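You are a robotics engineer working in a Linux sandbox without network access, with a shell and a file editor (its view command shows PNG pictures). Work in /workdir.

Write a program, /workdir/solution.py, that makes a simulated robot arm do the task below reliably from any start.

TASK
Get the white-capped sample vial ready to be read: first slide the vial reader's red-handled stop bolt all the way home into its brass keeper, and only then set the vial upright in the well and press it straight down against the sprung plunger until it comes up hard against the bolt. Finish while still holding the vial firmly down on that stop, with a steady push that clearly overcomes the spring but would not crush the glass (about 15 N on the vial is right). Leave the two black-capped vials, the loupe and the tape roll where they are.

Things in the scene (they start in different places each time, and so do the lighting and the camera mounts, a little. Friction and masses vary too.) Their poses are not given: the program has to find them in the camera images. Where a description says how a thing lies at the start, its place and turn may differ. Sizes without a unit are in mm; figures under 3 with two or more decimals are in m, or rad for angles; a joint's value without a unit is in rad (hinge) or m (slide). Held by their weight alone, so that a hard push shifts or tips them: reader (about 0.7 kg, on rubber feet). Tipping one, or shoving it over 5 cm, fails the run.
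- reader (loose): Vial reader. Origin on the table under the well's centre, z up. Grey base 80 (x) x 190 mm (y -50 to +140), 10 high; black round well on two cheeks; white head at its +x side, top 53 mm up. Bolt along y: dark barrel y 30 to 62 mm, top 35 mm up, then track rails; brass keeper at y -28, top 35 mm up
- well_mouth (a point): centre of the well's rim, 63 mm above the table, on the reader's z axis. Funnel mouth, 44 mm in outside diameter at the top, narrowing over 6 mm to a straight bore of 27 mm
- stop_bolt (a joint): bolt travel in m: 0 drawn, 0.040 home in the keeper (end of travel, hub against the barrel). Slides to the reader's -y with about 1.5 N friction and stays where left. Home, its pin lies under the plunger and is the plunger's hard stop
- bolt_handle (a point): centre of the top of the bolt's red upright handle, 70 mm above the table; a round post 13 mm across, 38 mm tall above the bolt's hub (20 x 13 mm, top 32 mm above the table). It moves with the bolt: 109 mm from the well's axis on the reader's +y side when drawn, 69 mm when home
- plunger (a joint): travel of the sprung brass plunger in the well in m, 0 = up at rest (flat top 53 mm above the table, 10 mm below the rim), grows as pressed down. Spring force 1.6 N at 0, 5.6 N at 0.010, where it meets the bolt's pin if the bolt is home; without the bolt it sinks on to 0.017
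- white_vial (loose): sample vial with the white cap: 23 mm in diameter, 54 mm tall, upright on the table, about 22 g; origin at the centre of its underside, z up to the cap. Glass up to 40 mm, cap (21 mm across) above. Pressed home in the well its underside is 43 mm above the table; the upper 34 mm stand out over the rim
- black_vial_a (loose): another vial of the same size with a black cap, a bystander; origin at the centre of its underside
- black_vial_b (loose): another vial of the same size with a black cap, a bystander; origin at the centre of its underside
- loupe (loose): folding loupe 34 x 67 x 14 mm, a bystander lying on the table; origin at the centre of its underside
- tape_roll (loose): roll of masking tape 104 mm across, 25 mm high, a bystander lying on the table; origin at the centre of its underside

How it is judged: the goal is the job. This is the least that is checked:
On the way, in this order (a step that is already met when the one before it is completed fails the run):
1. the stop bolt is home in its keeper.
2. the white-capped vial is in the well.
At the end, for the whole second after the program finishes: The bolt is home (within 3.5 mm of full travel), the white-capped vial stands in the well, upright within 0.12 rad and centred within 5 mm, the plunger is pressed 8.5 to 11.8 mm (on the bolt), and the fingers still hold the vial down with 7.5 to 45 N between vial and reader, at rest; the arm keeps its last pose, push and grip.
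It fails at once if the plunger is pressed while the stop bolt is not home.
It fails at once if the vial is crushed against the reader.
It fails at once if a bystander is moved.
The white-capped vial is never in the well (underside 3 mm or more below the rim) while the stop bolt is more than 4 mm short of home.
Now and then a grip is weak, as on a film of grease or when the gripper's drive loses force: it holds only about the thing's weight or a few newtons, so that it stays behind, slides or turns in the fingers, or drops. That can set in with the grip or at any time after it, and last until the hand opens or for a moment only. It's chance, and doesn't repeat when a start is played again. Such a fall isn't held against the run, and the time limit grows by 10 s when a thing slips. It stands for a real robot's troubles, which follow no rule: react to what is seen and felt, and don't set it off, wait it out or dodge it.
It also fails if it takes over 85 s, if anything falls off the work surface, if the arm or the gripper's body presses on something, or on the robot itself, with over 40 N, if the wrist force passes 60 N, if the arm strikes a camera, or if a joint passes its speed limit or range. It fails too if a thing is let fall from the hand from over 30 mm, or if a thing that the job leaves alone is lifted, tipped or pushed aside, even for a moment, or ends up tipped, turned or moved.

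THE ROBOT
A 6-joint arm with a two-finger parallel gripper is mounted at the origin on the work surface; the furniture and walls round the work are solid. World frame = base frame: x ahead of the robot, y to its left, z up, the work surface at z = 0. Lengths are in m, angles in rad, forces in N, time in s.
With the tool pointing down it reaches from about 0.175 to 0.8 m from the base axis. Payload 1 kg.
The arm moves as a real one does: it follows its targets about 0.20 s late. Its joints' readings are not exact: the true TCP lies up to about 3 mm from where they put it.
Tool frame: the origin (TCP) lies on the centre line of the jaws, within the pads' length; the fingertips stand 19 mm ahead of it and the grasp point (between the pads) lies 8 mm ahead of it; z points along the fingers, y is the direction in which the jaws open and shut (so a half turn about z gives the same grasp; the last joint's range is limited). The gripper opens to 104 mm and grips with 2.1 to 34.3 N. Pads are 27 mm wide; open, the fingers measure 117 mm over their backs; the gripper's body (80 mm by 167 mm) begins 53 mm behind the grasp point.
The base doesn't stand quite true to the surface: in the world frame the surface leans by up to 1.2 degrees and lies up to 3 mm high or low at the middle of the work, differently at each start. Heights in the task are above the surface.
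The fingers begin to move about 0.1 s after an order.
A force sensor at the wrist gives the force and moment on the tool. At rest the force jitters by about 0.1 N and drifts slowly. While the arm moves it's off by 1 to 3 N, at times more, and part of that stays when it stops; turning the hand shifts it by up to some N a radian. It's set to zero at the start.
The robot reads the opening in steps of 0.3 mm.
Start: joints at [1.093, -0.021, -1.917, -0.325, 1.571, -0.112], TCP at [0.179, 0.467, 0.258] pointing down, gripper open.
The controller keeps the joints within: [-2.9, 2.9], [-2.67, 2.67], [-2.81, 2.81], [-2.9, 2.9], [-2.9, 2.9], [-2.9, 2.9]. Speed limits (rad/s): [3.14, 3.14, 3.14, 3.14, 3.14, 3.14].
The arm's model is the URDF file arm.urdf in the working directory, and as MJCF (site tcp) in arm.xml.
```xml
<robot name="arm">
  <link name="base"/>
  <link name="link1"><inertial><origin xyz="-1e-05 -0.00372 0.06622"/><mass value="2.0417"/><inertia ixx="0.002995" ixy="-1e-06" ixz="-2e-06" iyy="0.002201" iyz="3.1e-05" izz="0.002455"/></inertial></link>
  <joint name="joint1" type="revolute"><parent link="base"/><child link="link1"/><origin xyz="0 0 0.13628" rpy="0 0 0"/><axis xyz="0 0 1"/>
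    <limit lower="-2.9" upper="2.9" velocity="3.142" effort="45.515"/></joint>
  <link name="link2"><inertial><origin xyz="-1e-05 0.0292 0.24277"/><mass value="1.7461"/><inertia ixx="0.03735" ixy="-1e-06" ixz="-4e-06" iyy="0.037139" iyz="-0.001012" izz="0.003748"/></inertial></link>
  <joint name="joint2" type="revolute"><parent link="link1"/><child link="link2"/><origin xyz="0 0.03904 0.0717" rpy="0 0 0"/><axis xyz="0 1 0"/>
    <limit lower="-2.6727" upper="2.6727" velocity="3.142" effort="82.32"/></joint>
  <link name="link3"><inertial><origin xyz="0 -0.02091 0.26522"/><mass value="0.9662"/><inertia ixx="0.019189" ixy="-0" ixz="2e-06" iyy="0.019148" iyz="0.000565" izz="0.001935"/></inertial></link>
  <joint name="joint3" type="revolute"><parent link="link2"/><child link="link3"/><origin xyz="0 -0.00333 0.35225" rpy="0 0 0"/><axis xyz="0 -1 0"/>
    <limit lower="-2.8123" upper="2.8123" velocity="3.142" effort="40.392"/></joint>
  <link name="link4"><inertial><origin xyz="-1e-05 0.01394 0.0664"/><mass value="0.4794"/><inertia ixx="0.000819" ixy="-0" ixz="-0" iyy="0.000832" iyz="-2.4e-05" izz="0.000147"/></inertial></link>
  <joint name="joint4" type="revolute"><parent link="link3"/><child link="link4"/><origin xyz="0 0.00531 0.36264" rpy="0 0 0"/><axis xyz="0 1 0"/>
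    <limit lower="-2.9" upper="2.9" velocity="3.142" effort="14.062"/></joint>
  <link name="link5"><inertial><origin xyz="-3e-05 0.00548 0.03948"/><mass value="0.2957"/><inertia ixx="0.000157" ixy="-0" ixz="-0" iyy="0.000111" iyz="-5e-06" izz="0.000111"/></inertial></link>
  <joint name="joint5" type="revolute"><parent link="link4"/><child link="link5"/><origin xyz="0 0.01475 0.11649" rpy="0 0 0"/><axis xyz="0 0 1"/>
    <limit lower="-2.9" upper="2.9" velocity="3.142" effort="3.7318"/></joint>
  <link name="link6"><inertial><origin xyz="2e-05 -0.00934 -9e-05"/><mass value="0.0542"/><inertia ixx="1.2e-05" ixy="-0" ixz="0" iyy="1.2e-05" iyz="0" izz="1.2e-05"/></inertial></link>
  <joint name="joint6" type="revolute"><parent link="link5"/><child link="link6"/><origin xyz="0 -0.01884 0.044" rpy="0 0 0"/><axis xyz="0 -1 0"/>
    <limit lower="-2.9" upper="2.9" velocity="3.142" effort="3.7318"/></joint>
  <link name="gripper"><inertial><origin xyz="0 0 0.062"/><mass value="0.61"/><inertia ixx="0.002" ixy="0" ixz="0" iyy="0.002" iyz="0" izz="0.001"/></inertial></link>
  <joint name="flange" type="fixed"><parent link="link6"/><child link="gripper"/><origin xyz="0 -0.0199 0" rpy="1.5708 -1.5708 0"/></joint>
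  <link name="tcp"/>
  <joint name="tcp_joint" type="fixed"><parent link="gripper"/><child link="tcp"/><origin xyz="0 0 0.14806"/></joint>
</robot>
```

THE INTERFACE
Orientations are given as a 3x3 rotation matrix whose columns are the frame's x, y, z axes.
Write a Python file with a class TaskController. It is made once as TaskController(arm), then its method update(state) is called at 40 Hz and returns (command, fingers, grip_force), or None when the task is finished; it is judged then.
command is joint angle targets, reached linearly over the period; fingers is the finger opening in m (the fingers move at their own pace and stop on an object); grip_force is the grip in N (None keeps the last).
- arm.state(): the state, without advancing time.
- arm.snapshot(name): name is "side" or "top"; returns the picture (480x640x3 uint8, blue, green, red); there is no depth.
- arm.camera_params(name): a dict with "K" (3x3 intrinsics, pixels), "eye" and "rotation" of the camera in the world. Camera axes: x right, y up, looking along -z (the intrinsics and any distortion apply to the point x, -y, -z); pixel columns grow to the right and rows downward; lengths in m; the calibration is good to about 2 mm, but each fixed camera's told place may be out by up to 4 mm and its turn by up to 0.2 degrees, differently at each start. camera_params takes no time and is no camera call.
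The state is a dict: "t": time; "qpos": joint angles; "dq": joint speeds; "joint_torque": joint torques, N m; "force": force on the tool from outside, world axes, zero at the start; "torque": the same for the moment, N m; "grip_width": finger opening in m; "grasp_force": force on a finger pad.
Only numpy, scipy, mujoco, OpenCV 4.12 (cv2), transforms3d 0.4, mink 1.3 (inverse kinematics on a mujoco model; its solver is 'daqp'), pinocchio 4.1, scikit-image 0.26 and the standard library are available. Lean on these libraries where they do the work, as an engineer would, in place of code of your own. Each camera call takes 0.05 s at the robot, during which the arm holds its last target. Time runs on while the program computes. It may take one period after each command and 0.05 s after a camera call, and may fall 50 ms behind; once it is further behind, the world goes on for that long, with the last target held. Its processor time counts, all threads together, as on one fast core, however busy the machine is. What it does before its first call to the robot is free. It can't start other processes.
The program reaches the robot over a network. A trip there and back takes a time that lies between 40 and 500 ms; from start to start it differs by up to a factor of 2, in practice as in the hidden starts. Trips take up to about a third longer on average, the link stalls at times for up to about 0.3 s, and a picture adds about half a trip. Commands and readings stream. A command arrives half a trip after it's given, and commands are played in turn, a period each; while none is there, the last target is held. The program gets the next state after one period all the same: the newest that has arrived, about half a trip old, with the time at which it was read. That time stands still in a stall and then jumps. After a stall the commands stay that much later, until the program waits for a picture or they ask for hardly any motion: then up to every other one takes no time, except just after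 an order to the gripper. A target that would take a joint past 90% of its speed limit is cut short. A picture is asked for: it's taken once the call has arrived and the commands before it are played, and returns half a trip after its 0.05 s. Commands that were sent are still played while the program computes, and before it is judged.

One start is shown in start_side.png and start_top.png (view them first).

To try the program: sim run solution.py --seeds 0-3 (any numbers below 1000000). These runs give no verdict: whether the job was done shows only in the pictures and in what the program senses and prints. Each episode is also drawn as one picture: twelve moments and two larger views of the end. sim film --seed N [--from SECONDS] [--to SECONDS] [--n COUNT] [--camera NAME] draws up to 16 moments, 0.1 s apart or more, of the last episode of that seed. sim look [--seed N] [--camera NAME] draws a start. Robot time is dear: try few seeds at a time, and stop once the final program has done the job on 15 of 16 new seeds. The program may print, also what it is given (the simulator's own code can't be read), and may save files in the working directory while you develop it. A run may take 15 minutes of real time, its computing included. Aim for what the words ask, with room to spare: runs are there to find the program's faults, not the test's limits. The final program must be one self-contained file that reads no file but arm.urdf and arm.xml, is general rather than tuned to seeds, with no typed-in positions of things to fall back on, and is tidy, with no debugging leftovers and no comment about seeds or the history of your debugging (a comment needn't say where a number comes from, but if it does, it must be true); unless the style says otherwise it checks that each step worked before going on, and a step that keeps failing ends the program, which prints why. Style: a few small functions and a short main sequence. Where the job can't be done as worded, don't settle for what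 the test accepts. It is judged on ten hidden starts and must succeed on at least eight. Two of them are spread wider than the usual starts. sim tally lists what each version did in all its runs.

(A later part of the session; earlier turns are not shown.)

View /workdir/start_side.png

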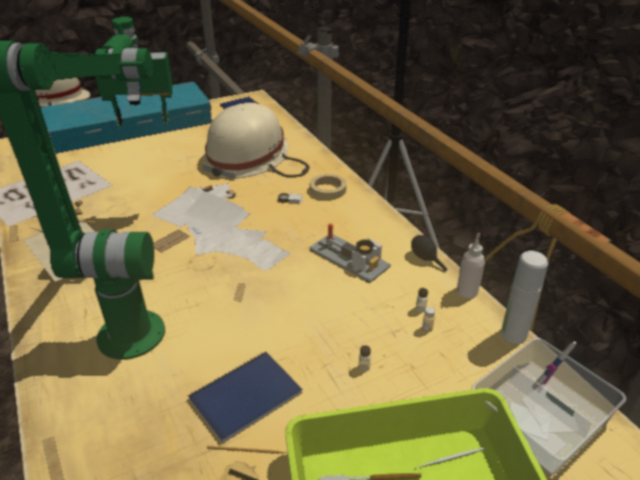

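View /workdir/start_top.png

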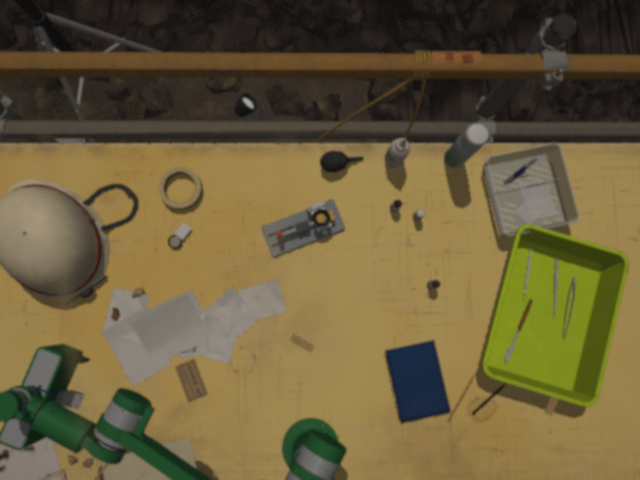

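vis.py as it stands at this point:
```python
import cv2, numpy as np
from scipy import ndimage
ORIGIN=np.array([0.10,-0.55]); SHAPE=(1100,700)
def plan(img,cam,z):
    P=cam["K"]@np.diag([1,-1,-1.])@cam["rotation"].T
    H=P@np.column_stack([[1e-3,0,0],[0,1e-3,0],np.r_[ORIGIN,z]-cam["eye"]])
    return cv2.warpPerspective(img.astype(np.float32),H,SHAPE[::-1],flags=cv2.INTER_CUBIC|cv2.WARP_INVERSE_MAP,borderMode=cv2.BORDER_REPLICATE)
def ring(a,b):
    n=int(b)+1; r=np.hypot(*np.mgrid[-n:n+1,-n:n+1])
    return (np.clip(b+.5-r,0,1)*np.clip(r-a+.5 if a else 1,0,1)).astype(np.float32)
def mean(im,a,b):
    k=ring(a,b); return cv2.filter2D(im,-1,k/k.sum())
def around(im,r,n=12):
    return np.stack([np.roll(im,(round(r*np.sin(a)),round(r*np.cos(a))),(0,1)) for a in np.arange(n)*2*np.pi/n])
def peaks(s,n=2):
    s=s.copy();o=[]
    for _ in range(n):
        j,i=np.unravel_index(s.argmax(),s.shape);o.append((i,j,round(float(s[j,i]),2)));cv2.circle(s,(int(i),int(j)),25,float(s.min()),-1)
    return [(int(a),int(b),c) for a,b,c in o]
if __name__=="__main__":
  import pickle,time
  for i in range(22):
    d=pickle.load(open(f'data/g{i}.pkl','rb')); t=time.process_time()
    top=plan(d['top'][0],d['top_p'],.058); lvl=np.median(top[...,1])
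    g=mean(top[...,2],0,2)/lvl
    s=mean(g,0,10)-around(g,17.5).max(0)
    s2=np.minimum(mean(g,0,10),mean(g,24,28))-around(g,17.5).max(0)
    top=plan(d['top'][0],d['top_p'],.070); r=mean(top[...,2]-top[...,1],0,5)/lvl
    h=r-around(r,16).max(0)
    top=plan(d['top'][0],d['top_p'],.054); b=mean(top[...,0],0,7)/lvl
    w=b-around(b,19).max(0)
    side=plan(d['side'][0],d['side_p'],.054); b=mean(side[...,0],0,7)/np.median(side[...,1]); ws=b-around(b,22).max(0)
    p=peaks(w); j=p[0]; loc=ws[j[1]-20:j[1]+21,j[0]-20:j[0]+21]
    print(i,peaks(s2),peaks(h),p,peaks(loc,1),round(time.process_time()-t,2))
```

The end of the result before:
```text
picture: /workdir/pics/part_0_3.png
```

```bash
cd /workdir; cat > v2.py <<'E'
from vis import *
import pickle
from scipy.special import erfc
from scipy.optimize import least_squares
def fit(im,c,rad,smear):
    c=np.array(c,float);n=int(rad+9);j,i=np.mgrid[-n:n+1,-n:n+1];px=np.stack([i.ravel()+c[0],j.ravel()+c[1]],1);y=im[px[:,1].astype(int),px[:,0].astype(int)]
    def res(x,ret=False):
        d=px-x[:2];t=np.clip(d@smear/(smear@smear+1e-9),0,1)
        top,al=[erfc((np.linalg.norm(e,axis=1)-rad)/3.6)/2 for e in (d,d-t[:,None]*smear)]
        A=np.column_stack([np.ones(len(y)),top,al-top]);k=np.linalg.lstsq(A,y,rcond=None)[0]
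        return (k,np.std(A@k-y)) if ret else A@k-y
    x=least_squares(res,c,diff_step=1e-4).x;return x,res(x,True)
for i in range(22):
    d=pickle.load(open(f'data/g{i}.pkl','rb'));cam=d['top_p'];im=d['top'][0];nad=(cam['eye'][:2]-ORIGIN)*1e3
    top=plan(im,cam,.058);g=mean(top[...,2],0,2)
    w=peaks(np.minimum(mean(g,0,10),mean(g,24,28))-around(g,17.5).max(0))[0][:2]
    s=mean(top[...,2],0,12)-mean(top[...,2],14,20);p=s[w[1]-3:w[1]+4,w[0]-3:w[0]+4];p=cv2.resize(p,None,fx=5,fy=5,interpolation=cv2.INTER_CUBIC);j,k=np.unravel_index(p.argmax(),p.shape);w2=np.array(w)+(np.array([k,j])-17)/5
    top=plan(im,cam,.070);R=top[...,2]-top[...,1]; r=mean(R,0,5);h=peaks(r-around(r,16).max(0))[0][:2]
    h2,k=fit(R,h,6.5,(nad-h)*38/1350)
    top=plan(im,cam,.054); b=mean(top[...,0],0,7);sc=b-around(b,19).max(0);sc[700:]=0;sc[:,650:]=0;c=peaks(sc)[0][:2]
    c2,k2=fit(top[...,0],c,10.5,(nad-c)*54/1380)
    N=np.linalg.norm
    print(i,*np.round([N(np.subtract(w,h)),N(w-h2),N(w2-h2)],1),(w2-w).round(1),(h2-h).round(1),k[0].round(),(c2-c).round(1),k2[0].round(),k2[1].round(1))
def solid(im):
    f=cv2.GaussianBlur(im.astype(np.float32),(0,0),.7);ratio=f[...,0]/(f[...,1:].max(2)+1);t=np.median(ratio[200:380,200:440]);return ((ratio>t+(1-t)*.45)).astype(np.float32)
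out=[]
for i in (3,7,12,13):
    d=pickle.load(open(f'data/g{i}.pkl','rb'));H=np.zeros(SHAPE)
    for z in (.02,.045,.07,.1,.13,.16,.19,.22):
        m=(plan(solid(d['top'][0]),d['top_p'],z)>.5)&(plan(solid(d['side'][0]),d['side_p'],z)>.5);H[m]=z
    out.append(cv2.applyColorMap((H*1100).astype(np.uint8),cv2.COLORMAP_JET)[::-2,::2])
cv2.imwrite('z.png',np.hstack(out))
E
python v2.py
```

View /workdir/z.png

```text
0 105.0 105.3 104.9 [-0.6  0.4] [-0.1  0.3] [  1. 105.  12.] [-1.5  1.8] [ 76.  44. -66.] 6.7
1 102.0 101.9 100.9 [-0.4  1.4] [ 0.2 -0.1] [ -0. 101.  19.] [-0.4 -0.4] [ 83.  49. -31.] 3.5
2 106.2 106.8 107.5 [-0.6 -1. ] [-0.2  0.5] [ 2. 92.  4.] [-0.2  0. ] [ 83.  50. -39.] 5.2
3 104.8 104.6 102.8 [-0.4  2. ] [ 0.  -0.2] [-2. 92. 12.] [ 0.7 -0.4] [ 74.  58. -16.] 12.7
4 101.7 102.1 102.1 [-1.2  0.4] [0.3 0.4] [-1. 91. 19.] [-0.7  0.2] [ 99.  56. -51.] 5.0
5 108.0 108.0 107.4 [-1.2  0.6] [0.2 0. ] [ 4. 88. -4.] [-0.3  0.5] [ 91.  61. -52.] 7.0
6 106.0 105.7 105.6 [-0.4  0.2] [-0.3 -0.3] [-1. 79.  8.] [-0.4  0.1] [ 78.  47. -45.] 5.0
7 99.0 99.4 98.9 [-1.6  0. ] [0.4 0.6] [ 0. 65.  7.] [-0.5  0.6] [ 85.  41. -39.] 3.6
8 99.4 99.4 100.1 [-0.4 -1.2] [-0.5 -0.4] [ 5. 88.  1.] [-0.4  0.4] [ 89.  59. -44.] 4.7
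9 101.0 101.3 101.7 [-1.4 -0.4] [1.  0.3] [ 0. 89. 12.] [-0.8  0.6] [ 88.  58. -52.] 8.8
10 104.6 104.3 105.1 [-1.2 -0.2] [ 0.2 -0.4] [ 1. 91.  1.] [0.1 1. ] [ 89.  60. -44.] 4.6
11 102.8 103.2 103.1 [-1.6  0.4] [0.9 0.3] [ 4. 85. 12.] [0.4 0.9] [ 80.  55. -35.] 5.2
12 108.5 108.7 107.3 [-0.2  1.6] [0.6 0. ] [-2. 91. 13.] [-0.  -0.2] [ 73.  55. -15.] 10.2
13 107.7 107.7 107.6 [-0.8  0.2] [ 0.4 -0.1] [-1. 87. 16.] [0.3 0.2] [ 80.  54. -41.] 4.8
14 102.4 102.6 102.1 [-1.6 -0.6] [0.  0.2] [  0. 118.  24.] [ 0.7 -0.8] [ 79.  58. -23.] 11.3
15 102.8 103.2 102.9 [-0.2  0.6] [0.2 0.3] [-4. 78. 12.] [0.2 0.7] [ 97.  49. -49.] 5.5
16 102.4 102.2 102.5 [-2.  -0.6] [ 0.8 -0.1] [ 1. 92. 11.] [-1.   0.2] [ 95.  54. -62.] 5.4
17 107.2 107.2 106.6 [-0.4  0.6] [0.2 0. ] [ 1. 71.  8.] [-0.5  0.4] [ 68.  41. -29.] 3.2
18 99.0 98.7 98.5 [-1.2  0.6] [ 0.3 -0.4] [-0. 89. -2.] [-0.4 -0.5] [ 78.  46. -29.] 4.7
19 105.7 105.6 105.6 [-1.4  0.4] [ 0.2 -0.2] [-0. 76. 13.] [ 0.5 -0.1] [ 78.  54. -36.] 6.9
20 103.8 104.0 104.0 [-1.6 -0.6] [1.  0.5] [ 1. 96. 28.] [-0.2  1. ] [ 75.  38. -26.] 3.5
21 102.8 102.8 102.4 [-0.8  1.2] [ 0.2 -0.2] [ 0. 78.  6.] [-1.   1.1] [ 89.  53. -50.] 3.9
```

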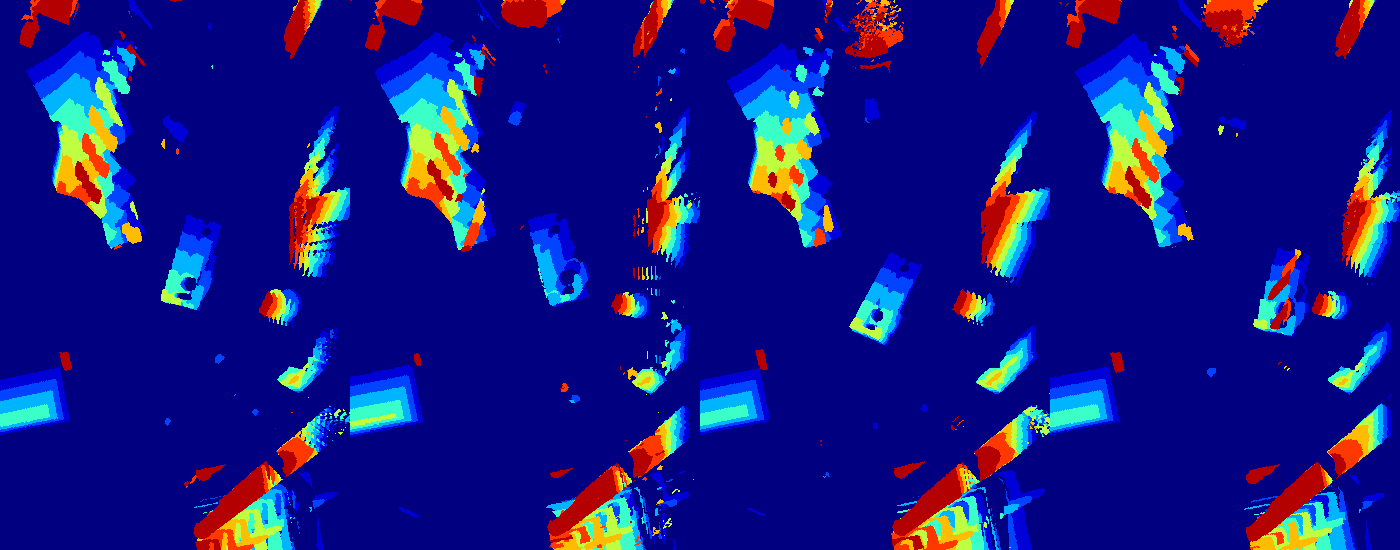

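```bash
cd /workdir; cat > v3.py <<'E'
from vis import *
import pickle
def solid(im):
    f=cv2.GaussianBlur(im.astype(np.float32),(0,0),.8);v=f[...,1:].max(2)+1;ratio=f[...,0]/v
    t=np.median(ratio[200:380,200:440]);l=np.median(v[200:380,200:440])
    return ((ratio>t+(1-t)*.33)|(ratio<t*.6)|(v<.4*l)).astype(np.uint8)
out=[]
for i in (2,3,7,12,13,15,17,21):
    d=pickle.load(open(f'data/g{i}.pkl','rb'));r=[]
    for c,sl in (('top',np.s_[110:350,200:560]),('side',np.s_[170:410,240:600])):
        im=d[c][0].copy();m=solid(im);im[m>0]=im[m>0]//2+np.uint8([127,0,127]);r.append(im[sl])
    out.append(np.hstack(r))
cv2.imwrite('z.png',np.hstack([np.vstack(out[:4]),np.vstack(out[4:])]))
E
python v3.py
```

View /workdir/z.png

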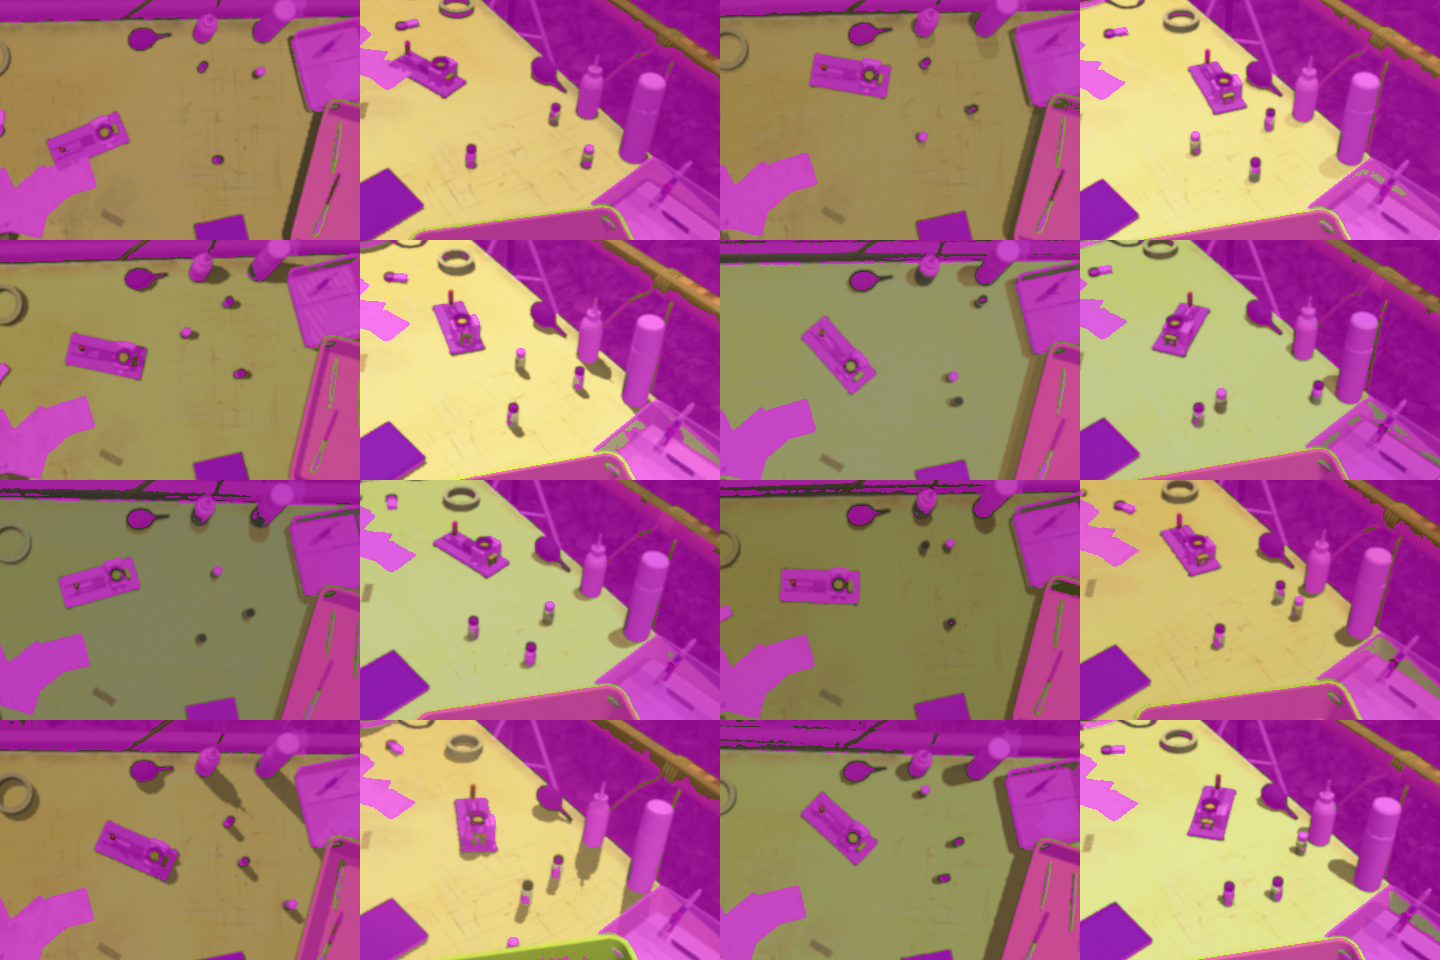

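```bash
cd /workdir; cat > solution.py <<'E'
"""Slide the reader's stop bolt home, then press the white-capped vial into the well.

The cameras find things to within about a centimetre. Light touches on the bolt's handle and the
vial's cap refine that, and the wrist force guides the vial into the well.
Positions are those of the grasp point, in m in the world frame. Functions that take robot time
are generators that yield once per control period.
"""
import cv2
import mink
import mujoco
import numpy as np
from scipy.spatial.transform import Rotation

DT = 1 / 40
UP = np.array([0.0, 0.0, 1.0])

# The gripper
GRASP_AHEAD, TIP_AHEAD, BODY_BEHIND = 0.008, 0.011, 0.053
JAW_GAP, GRIP_FORCE, LIGHT_FORCE = 0.038, 30.0, 4.0
HOVER = 0.20

# The reader and the vial; heights are above the table
HANDLE_TOP, HANDLE_RADIUS, HANDLE_HOME = 0.070, 0.0065, 0.069
RIM, PLUNGER_UP, PLUNGER_DOWN = 0.063, 0.053, 0.043
VIAL_HEIGHT, VIAL_RADIUS, CAP_RADIUS = 0.054, 0.0115, 0.0105
GRIP_HEIGHT = 0.041
PRESS_FORCE = 15.0

# Plan views cover the table ahead of the robot at 1 mm a pixel
PLAN_ORIGIN, PLAN_SIZE = np.array([0.15, -0.55]), (650, 1100)


class Failed(Exception):
    """A step could not be done."""


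def unit(v):
    return v / np.linalg.norm(v)


# ---------------------------------------------------------------- seeing

class View:
    """One picture, with its camera moved by `shift` to agree with the arm."""

    def __init__(self, arm, name, shift):
        self.image = arm.snapshot(name).astype(np.float32)
        camera = arm.camera_params(name)
        self.eye = camera["eye"] + shift
        self.projection = camera["K"] @ np.diag([1, -1, -1]) @ camera["rotation"].T
        self.image /= np.median(self.image[200:380, 200:440, 1])
        self.clutter = clutter_mask(self.image)

    def plan(self, picture, z):
        """The picture resampled on the level plane at height z."""
        grid = np.column_stack([[1e-3, 0, 0], [0, 1e-3, 0], np.r_[PLAN_ORIGIN, z] - self.eye])
        return cv2.warpPerspective(picture, self.projection @ grid, PLAN_SIZE,
                                   flags=cv2.INTER_LINEAR | cv2.WARP_INVERSE_MAP,
                                   borderMode=cv2.BORDER_REPLICATE)

    def at_height(self, point, z):
        """The point at height z on the line of sight through `point`."""
        return point + (self.eye - point) * (z - point[2]) / (self.eye[2] - point[2])


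def clutter_mask(image):
    """1 where the picture shows something other than the yellow table, lit or shaded."""
    image = cv2.GaussianBlur(image, (0, 0), 0.8)
    value = image[..., 1:].max(axis=2) + 0.01
    blueness = image[..., 0] / value
    table = np.median(blueness[200:380, 200:440])
    mask = (blueness > table + (1 - table) / 3) | (blueness < 0.6 * table) | (value < 0.4)
    return mask.astype(np.float32)


def ring_mean(plan, inner, outer):
    radius = np.hypot(*np.mgrid[-outer:outer + 1, -outer:outer + 1])
    kernel = ((radius >= inner) & (radius <= outer)).astype(np.float32)
    return cv2.filter2D(plan, -1, kernel / kernel.sum())


def ring_max(plan, radius):
    kernel = np.zeros((2 * radius + 1,) * 2, np.uint8)
    for angle in np.arange(16) * np.pi / 8:
        kernel[round(radius * (1 + np.sin(angle))), round(radius * (1 + np.cos(angle)))] = 1
    return cv2.dilate(plan, kernel)


def spot(plan, inner, outer):
    """How much brighter a disc is than everything on a circle round it."""
    return ring_mean(plan, 0, inner) - ring_max(ring_mean(plan, 0, 3), outer)


def distance_from(point):
    x, y = (point[:2] - PLAN_ORIGIN) * 1e3
    return 1e-3 * np.hypot(np.arange(PLAN_SIZE[0]) - x, np.arange(PLAN_SIZE[1])[:, None] - y)


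def peak(score, z):
    """The place and value of a plan's maximum."""
    _, best, _, (i, j) = cv2.minMaxLoc(score)
    offset = np.mgrid[-4:5, -4:5][::-1]
    weight = np.maximum(cv2.getRectSubPix(score, (9, 9), (i, j)) - 0.75 * best, 0) + 1e-9
    centre = np.array([i, j]) + (offset * weight).sum(axis=(1, 2)) / weight.sum()
    return np.r_[PLAN_ORIGIN + centre * 1e-3, z], best


def find_reader(top, table):
    """The well (a dark ring round the bright plunger) and the top of the red handle."""
    z = table + (RIM + PLUNGER_UP) / 2
    red = top.plan(top.image[..., 2], z)
    lighter = np.minimum(ring_mean(red, 0, 10), ring_mean(red, 24, 28))
    well, well_score = peak(lighter - ring_max(ring_mean(red, 0, 2), 18), z)
    z = table + HANDLE_TOP
    redness = spot(top.plan(top.image[..., 2] - top.image[..., 1], z), 5, 14)
    handle, handle_score = peak(redness * (abs(distance_from(well) - 0.09) < 0.035), z)
    if well_score < 0.12 or handle_score < 0.2:
        raise Failed("the reader is not to be seen")
    return well, handle


def seen_near(score):
    """The best score within the distance by which the two cameras may disagree."""
    return cv2.dilate(score, np.ones((33, 33), np.uint8))


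def on_bare_table(top, z):
    return ring_mean(top.plan(top.clutter, z), 22, 34) < 0.35


def find_white_cap(top, side, table):
    """The cap of the standing white-capped vial, or None. It is far bluer than the table."""
    z = table + VIAL_HEIGHT
    above = spot(top.plan(top.image[..., 0], z), 8, 16) * on_bare_table(top, z)
    beside = seen_near(spot(side.plan(side.image[..., 0], z), 7, 22))
    cap, _ = peak((above + np.clip(beside, 0, 0.15)) * (above > 0.15), z)
    cap, score = peak(above * (distance_from(cap) < 0.01), z)
    return cap if score > 0.15 else None


def find_black_caps(top, side, table):
    z = table + VIAL_HEIGHT
    above, beside = (view.plan(view.image[..., 1], z) for view in (top, side))
    above = (ring_mean(above, 18, 24) - ring_mean(above, 0, 8)) * on_bare_table(top, z)
    score = np.minimum(above, 2 * seen_near(ring_mean(beside, 20, 26) - ring_mean(beside, 0, 8)))
    caps = []
    while len(caps) < 4:
        cap, value = peak(score, z)
        if value < 0.3:
            break
        caps.append(cap)
        score = score * (distance_from(cap) > 0.025)
    return caps


def find_obstacles(top, side, table):
    """Points to keep the hand from: the black-capped vials, and what is clutter in both views."""
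    points = []
    wide = cv2.dilate(side.clutter, np.ones((5, 5), np.uint8))
    for z in table + np.arange(0.02, 0.24, 0.02):
        rows, columns = np.nonzero((top.plan(top.clutter, z) * side.plan(wide, z))[::8, ::8] > 0.5)
        xy = PLAN_ORIGIN + 0.008 * np.column_stack([columns, rows])
        points.append(np.column_stack([xy, np.full(len(xy), z)]))
    angle, depth = (a.ravel() for a in np.meshgrid(np.arange(36) * np.pi / 18, np.arange(9) * 0.005))
    vial = np.column_stack([VIAL_RADIUS * np.cos(angle), VIAL_RADIUS * np.sin(angle), -depth])
    return np.vstack(points + [cap + vial for cap in find_black_caps(top, side, table)])


# ---------------------------------------------------------------- moving

def pointing_down(yaw, tilt=0.0):
    """The hand with its jaws along the bearing `yaw`, tilted about that line."""
    return Rotation.from_euler("ZXY", [yaw + np.pi / 2, np.pi, tilt])


def crowding(obstacles, point, turn):
    """How far the obstacles reach into a margin round the fingers and the gripper's body."""
    local = abs(turn.inv().apply(obstacles - point)[:, None] - [[0, 0, -0.025], [0, 0, -BODY_BEHIND - 0.07]])
    beyond = local - [[0.016, JAW_GAP / 2 + 0.012, 0.025 + TIP_AHEAD], [0.040, 0.084, 0.07]]
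    gap = np.linalg.norm(np.maximum(beyond, 0), axis=2).min(axis=1)
    return np.sum(np.maximum(1 - gap / 0.025, 0) ** 3)


class Hand:
    """The targets sent to the robot and the newest readings from it."""

    def __init__(self, arm):
        self.model = mujoco.MjModel.from_xml_path("arm.xml")
        self.solver = mink.Configuration(self.model)
        self.task = mink.FrameTask("tcp", "site", position_cost=1.0, orientation_cost=0.3)
        self.limits = [mink.ConfigurationLimit(self.model)]
        self.state = arm.state()
        self.home = self.q = self.state["qpos"].copy()
        self.point, self.turn = self.pose(self.q)
        self.width, self.force = JAW_GAP, LIGHT_FORCE

    def pose(self, q):
        self.solver.update(q)
        tcp = self.solver.get_transform_frame_to_world("tcp", "site")
        turn = Rotation.from_matrix(tcp.rotation().as_matrix())
        return tcp.translation() + turn.apply(GRASP_AHEAD * UP), turn

    def joints(self, point, turn, q, steps):
        self.solver.update(q)
        self.task.set_target(mink.SE3.from_rotation_and_translation(
            mink.SO3.from_matrix(turn.as_matrix()), point - turn.apply(GRASP_AHEAD * UP)))
        for _ in range(steps):
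            step = mink.solve_ik(self.solver, [self.task], 1.0, "daqp", 1e-5, limits=self.limits)
            self.solver.integrate_inplace(step / max(1, abs(step).max() / 0.4), 1.0)
        return self.solver.q

    def posture(self, point, turn):
        """Joints for this pose or its half turn, whichever twists the wrist less."""
        seed = np.r_[np.arctan2(point[1], point[0]), self.home[1:]]
        _, natural = self.pose(seed)
        turn = min(turn, turn * Rotation.from_rotvec(np.pi * UP), key=lambda t: (natural.inv() * t).magnitude())
        return self.joints(point, turn, seed, 12)

    def felt_point(self):
        return self.pose(self.state["qpos"])[0]

    def pad_force(self):
        return self.state["grasp_force"]

    def aim(self, point):
        self.point, self.q = point, self.joints(point, self.turn, self.q, 2)

    def wait(self, seconds):
        for _ in range(round(seconds / DT)):
            yield

    def settle(self):
        for _ in range(round(1.5 / DT)):
            if abs(self.state["qpos"] - self.q).max() < 0.003 and abs(self.state["dq"]).max() < 0.01:
                return
            yield

    def move(self, point, speed=0.15):
        """Go in a straight line."""
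        start = self.point
        for share in ease(np.linalg.norm(point - start) / speed):
            self.aim(start + share * (point - start))
            yield

    def swing(self, q, speed=1.2):
        """Go to a posture in joint space."""
        start = self.q
        for share in ease(abs(q - start).max() / speed):
            self.q = start + share * (q - start)
            yield
        self.point, self.turn = self.pose(q)

    def rise(self):
        yield from self.move(np.r_[self.point[:2], max(HOVER, self.point[2])], 0.2)

    def reach(self, point, turn):
        """Swing to high above a pose and come straight down to it."""
        yield from self.swing(self.posture(np.r_[point[:2], HOVER], turn))
        yield from self.move(point)
        yield from self.settle()

    def creep(self, direction, speed, distance, pad_force=0.2):
        """Advance until the pads feel something; back off a little and return where that was."""
        start = self.point
        while (self.point - start) @ direction < distance:
            felt = self.felt_point()
            if self.pad_force() > pad_force:
                self.aim(felt - 0.003 * direction)
                yield from self.wait(0.2)
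                return felt
            if (self.point - felt) @ direction < 0.0005 + 0.4 * speed:
                self.aim(self.point + speed * DT * direction)
            yield
        return None

    def jaws(self, width, force=LIGHT_FORCE, speed=0.05):
        start, self.force = self.state["grip_width"], force
        for self.width in np.linspace(start, width, 2 + int(abs(width - start) / speed / DT)):
            yield
        yield from self.wait(0.4)

    def holds_vial(self):
        return 2 * CAP_RADIUS - 0.002 < self.state["grip_width"] < 2 * VIAL_RADIUS + 0.003

    def rest_force(self):
        total = np.zeros(3)
        for _ in range(8):
            yield
            total += self.state["force"]
        return total / 8


def ease(seconds):
    share = np.linspace(0, 1, 1 + round(max(seconds, 0.4) / DT))[1:]
    return share * share * (3 - 2 * share)


# ---------------------------------------------------------------- the job

class TaskController:
    def __init__(self, arm):
        self.arm, self.hand = arm, Hand(arm)
        self.shift = np.zeros(3)  # moves the cameras' frame on to the arm's
        self.table = 0.0  # the table's height under the reader
        self.steps = self.main()

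    def update(self, state):
        self.hand.state = state
        try:
            next(self.steps)
        except StopIteration:
            return None
        except Failed as reason:
            print("Stopped:", reason)
            return None
        return self.hand.q, self.hand.width, self.hand.force

    def main(self):
        self.look()
        yield from self.retry(self.close_bolt, 3, "the bolt will not go home")
        yield from self.retry(self.bring_vial, 4, "the vial could not be brought to the well")
        yield from self.retry(self.press_vial, 4, "the vial could not be held on the stop")
        print("Done: the bolt is home and the vial is held on it.")

    def retry(self, step, tries, reason):
        for _ in range(tries):
            if (yield from step()):
                return
        raise Failed(reason)

    def look(self):
        self.top, self.side = (View(self.arm, name, self.shift) for name in ("top", "side"))
        self.well, self.handle = find_reader(self.top, self.table)

    def stand_back_and_look(self):
        yield from self.hand.rise()
        yield from self.hand.swing(self.hand.home)
        yield from self.hand.settle()
        self.look()

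    def touch_top(self, top, turn, radius, doubt):
        """Feel with shut fingers for the height of a round top that is within `doubt` of `top`."""
        hand = self.hand
        cosine = -turn.apply(UP)[2]
        standoff = (TIP_AHEAD + radius * np.sqrt(max(1 - cosine ** 2, 0))) / cosine
        hand.width, hand.force = 0.0, LIGHT_FORCE
        yield from hand.reach(top + (standoff + doubt) * UP, turn)
        touch = yield from hand.creep(-UP, 0.008, 2 * doubt)
        yield from hand.move(hand.point + 0.005 * UP)
        return None if touch is None else touch[2] - standoff

    def close_bolt(self):
        """Push the bolt home, calibrating the cameras on its handle; True if it is then seen home."""
        hand = self.hand
        along = unit((self.well - self.handle) * [1, 1, 0])
        across = np.cross(UP, along)
        yaw = np.arctan2(along[1], along[0])
        travel = (self.well - self.handle) @ along - HANDLE_HOME
        play = JAW_GAP / 2 - HANDLE_RADIUS

        hand.width = JAW_GAP
        yield from hand.reach(self.handle - 0.010 * UP, pointing_down(yaw + np.pi / 2))
        touch = yield from hand.creep(across, 0.006, 2 * play)
        if touch is None:
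            raise Failed("the bolt's handle is not where it was seen")
        handle = self.handle + ((touch - self.handle) @ across - play) * across
        yield from hand.move(handle - 0.010 * UP)
        ...
E
cat > t1.py <<'E'
import pickle,time,numpy as np,cv2
from solution import *
class A:
    def __init__(s,d): s.d=d
    def snapshot(s,n): return s.d[n][0]
    def camera_params(s,n): return s.d[n+'_p']
out=[]
for i in range(22):
    a=A(pickle.load(open(f'data/g{i}.pkl','rb')));t=time.process_time()
    top,side=(View(a,n,np.zeros(3)) for n in('top','side'));w,h=find_reader(top,0);c=find_white_cap(top,side,0);b=find_black_caps(top,side,0);o=find_obstacles(top,side,0)
    above=spot(top.plan(top.image[...,0],.054),8,16)*on_bare_table(top,.054);s1=peak(above,0)[1];s2=peak(above*(distance_from(c)>.03),0)[1]
    print(i,round(1e3*np.linalg.norm((w-h)[:2]),1),c.round(3),round(s1,2),round(s2,2),len(b),len(o),round(time.process_time()-t,2))
    im=a.d['top'][0].copy()
    for p,col in [(w,(0,255,0)),(h,(255,0,0)),(c,(0,0,255))]+[(x,(255,0,255)) for x in b]:
        u=top.projection@(p-top.eye);cv2.circle(im,tuple(int(round(v)) for v in u[:2]/u[2]),11,col,1)
    out.append(im[110:350,150:510])
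out+=out[:2]
cv2.imwrite('z.png',np.vstack([np.hstack(out[i*4:i*4+4]) for i in range(6)]))
print(pointing_down(.3).as_matrix().round(2))
E
python t1.py
```

View /workdir/z.png

```text
0 104.8 [ 0.425 -0.123  0.054] 0.29 0.1 4 35311 0.64
1 100.8 [ 0.384 -0.337  0.054] 0.32 0.14 4 38280 0.56
2 107.8 [ 0.585 -0.345  0.054] 0.33 0.13 4 38932 0.56
3 104.2 [ 0.54  -0.168  0.054] 0.29 0.11 4 37990 0.54
4 101.2 [ 0.601 -0.267  0.054] 0.33 0.07 4 37742 0.56
5 107.4 [ 0.468 -0.219  0.054] 0.37 0.08 4 36308 0.58
6 105.3 [ 0.537 -0.351  0.054] 0.33 0.07 4 37166 0.57
7 99.0 [ 0.55  -0.249  0.054] 0.3 0.08 4 35622 0.57
8 100.6 [ 0.532 -0.326  0.054] 0.35 0.1 4 34890 0.55
9 101.2 [ 0.409 -0.152  0.054] 0.35 0.1 4 36830 0.56
10 104.6 [ 0.536 -0.241  0.054] 0.36 0.17 4 39397 0.57
11 102.8 [ 0.442 -0.31   0.054] 0.35 0.06 4 32803 0.57
12 107.6 [ 0.35  -0.403  0.054] 0.32 0.05 4 35418 0.58
13 107.2 [ 0.424 -0.196  0.054] 0.36 0.07 4 36285 0.57
14 102.2 [ 0.55  -0.117  0.054] 0.33 0.1 4 37068 0.58
15 102.4 [ 0.438 -0.264  0.054] 0.3 0.06 4 34121 0.56
16 102.3 [ 0.499 -0.104  0.054] 0.33 0.07 4 38993 0.55
17 106.6 [ 0.594 -0.267  0.054] 0.29 0.09 4 31130 0.56
18 98.6 [ 0.547 -0.181  0.054] 0.32 0.09 4 38033 0.56
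19 104.0 [ 0.49  -0.313  0.054] 0.36 0.1 4 36811 0.58
20 103.3 [ 0.459 -0.311  0.054] 0.26 0.06 4 38583 0.55
21 102.3 [ 0.633 -0.222  0.054] 0.33 0.09 4 35472 0.53
[[-0.3   0.96  0.  ]
 [ 0.96  0.3   0.  ]
 [ 0.    0.   -1.  ]]
```

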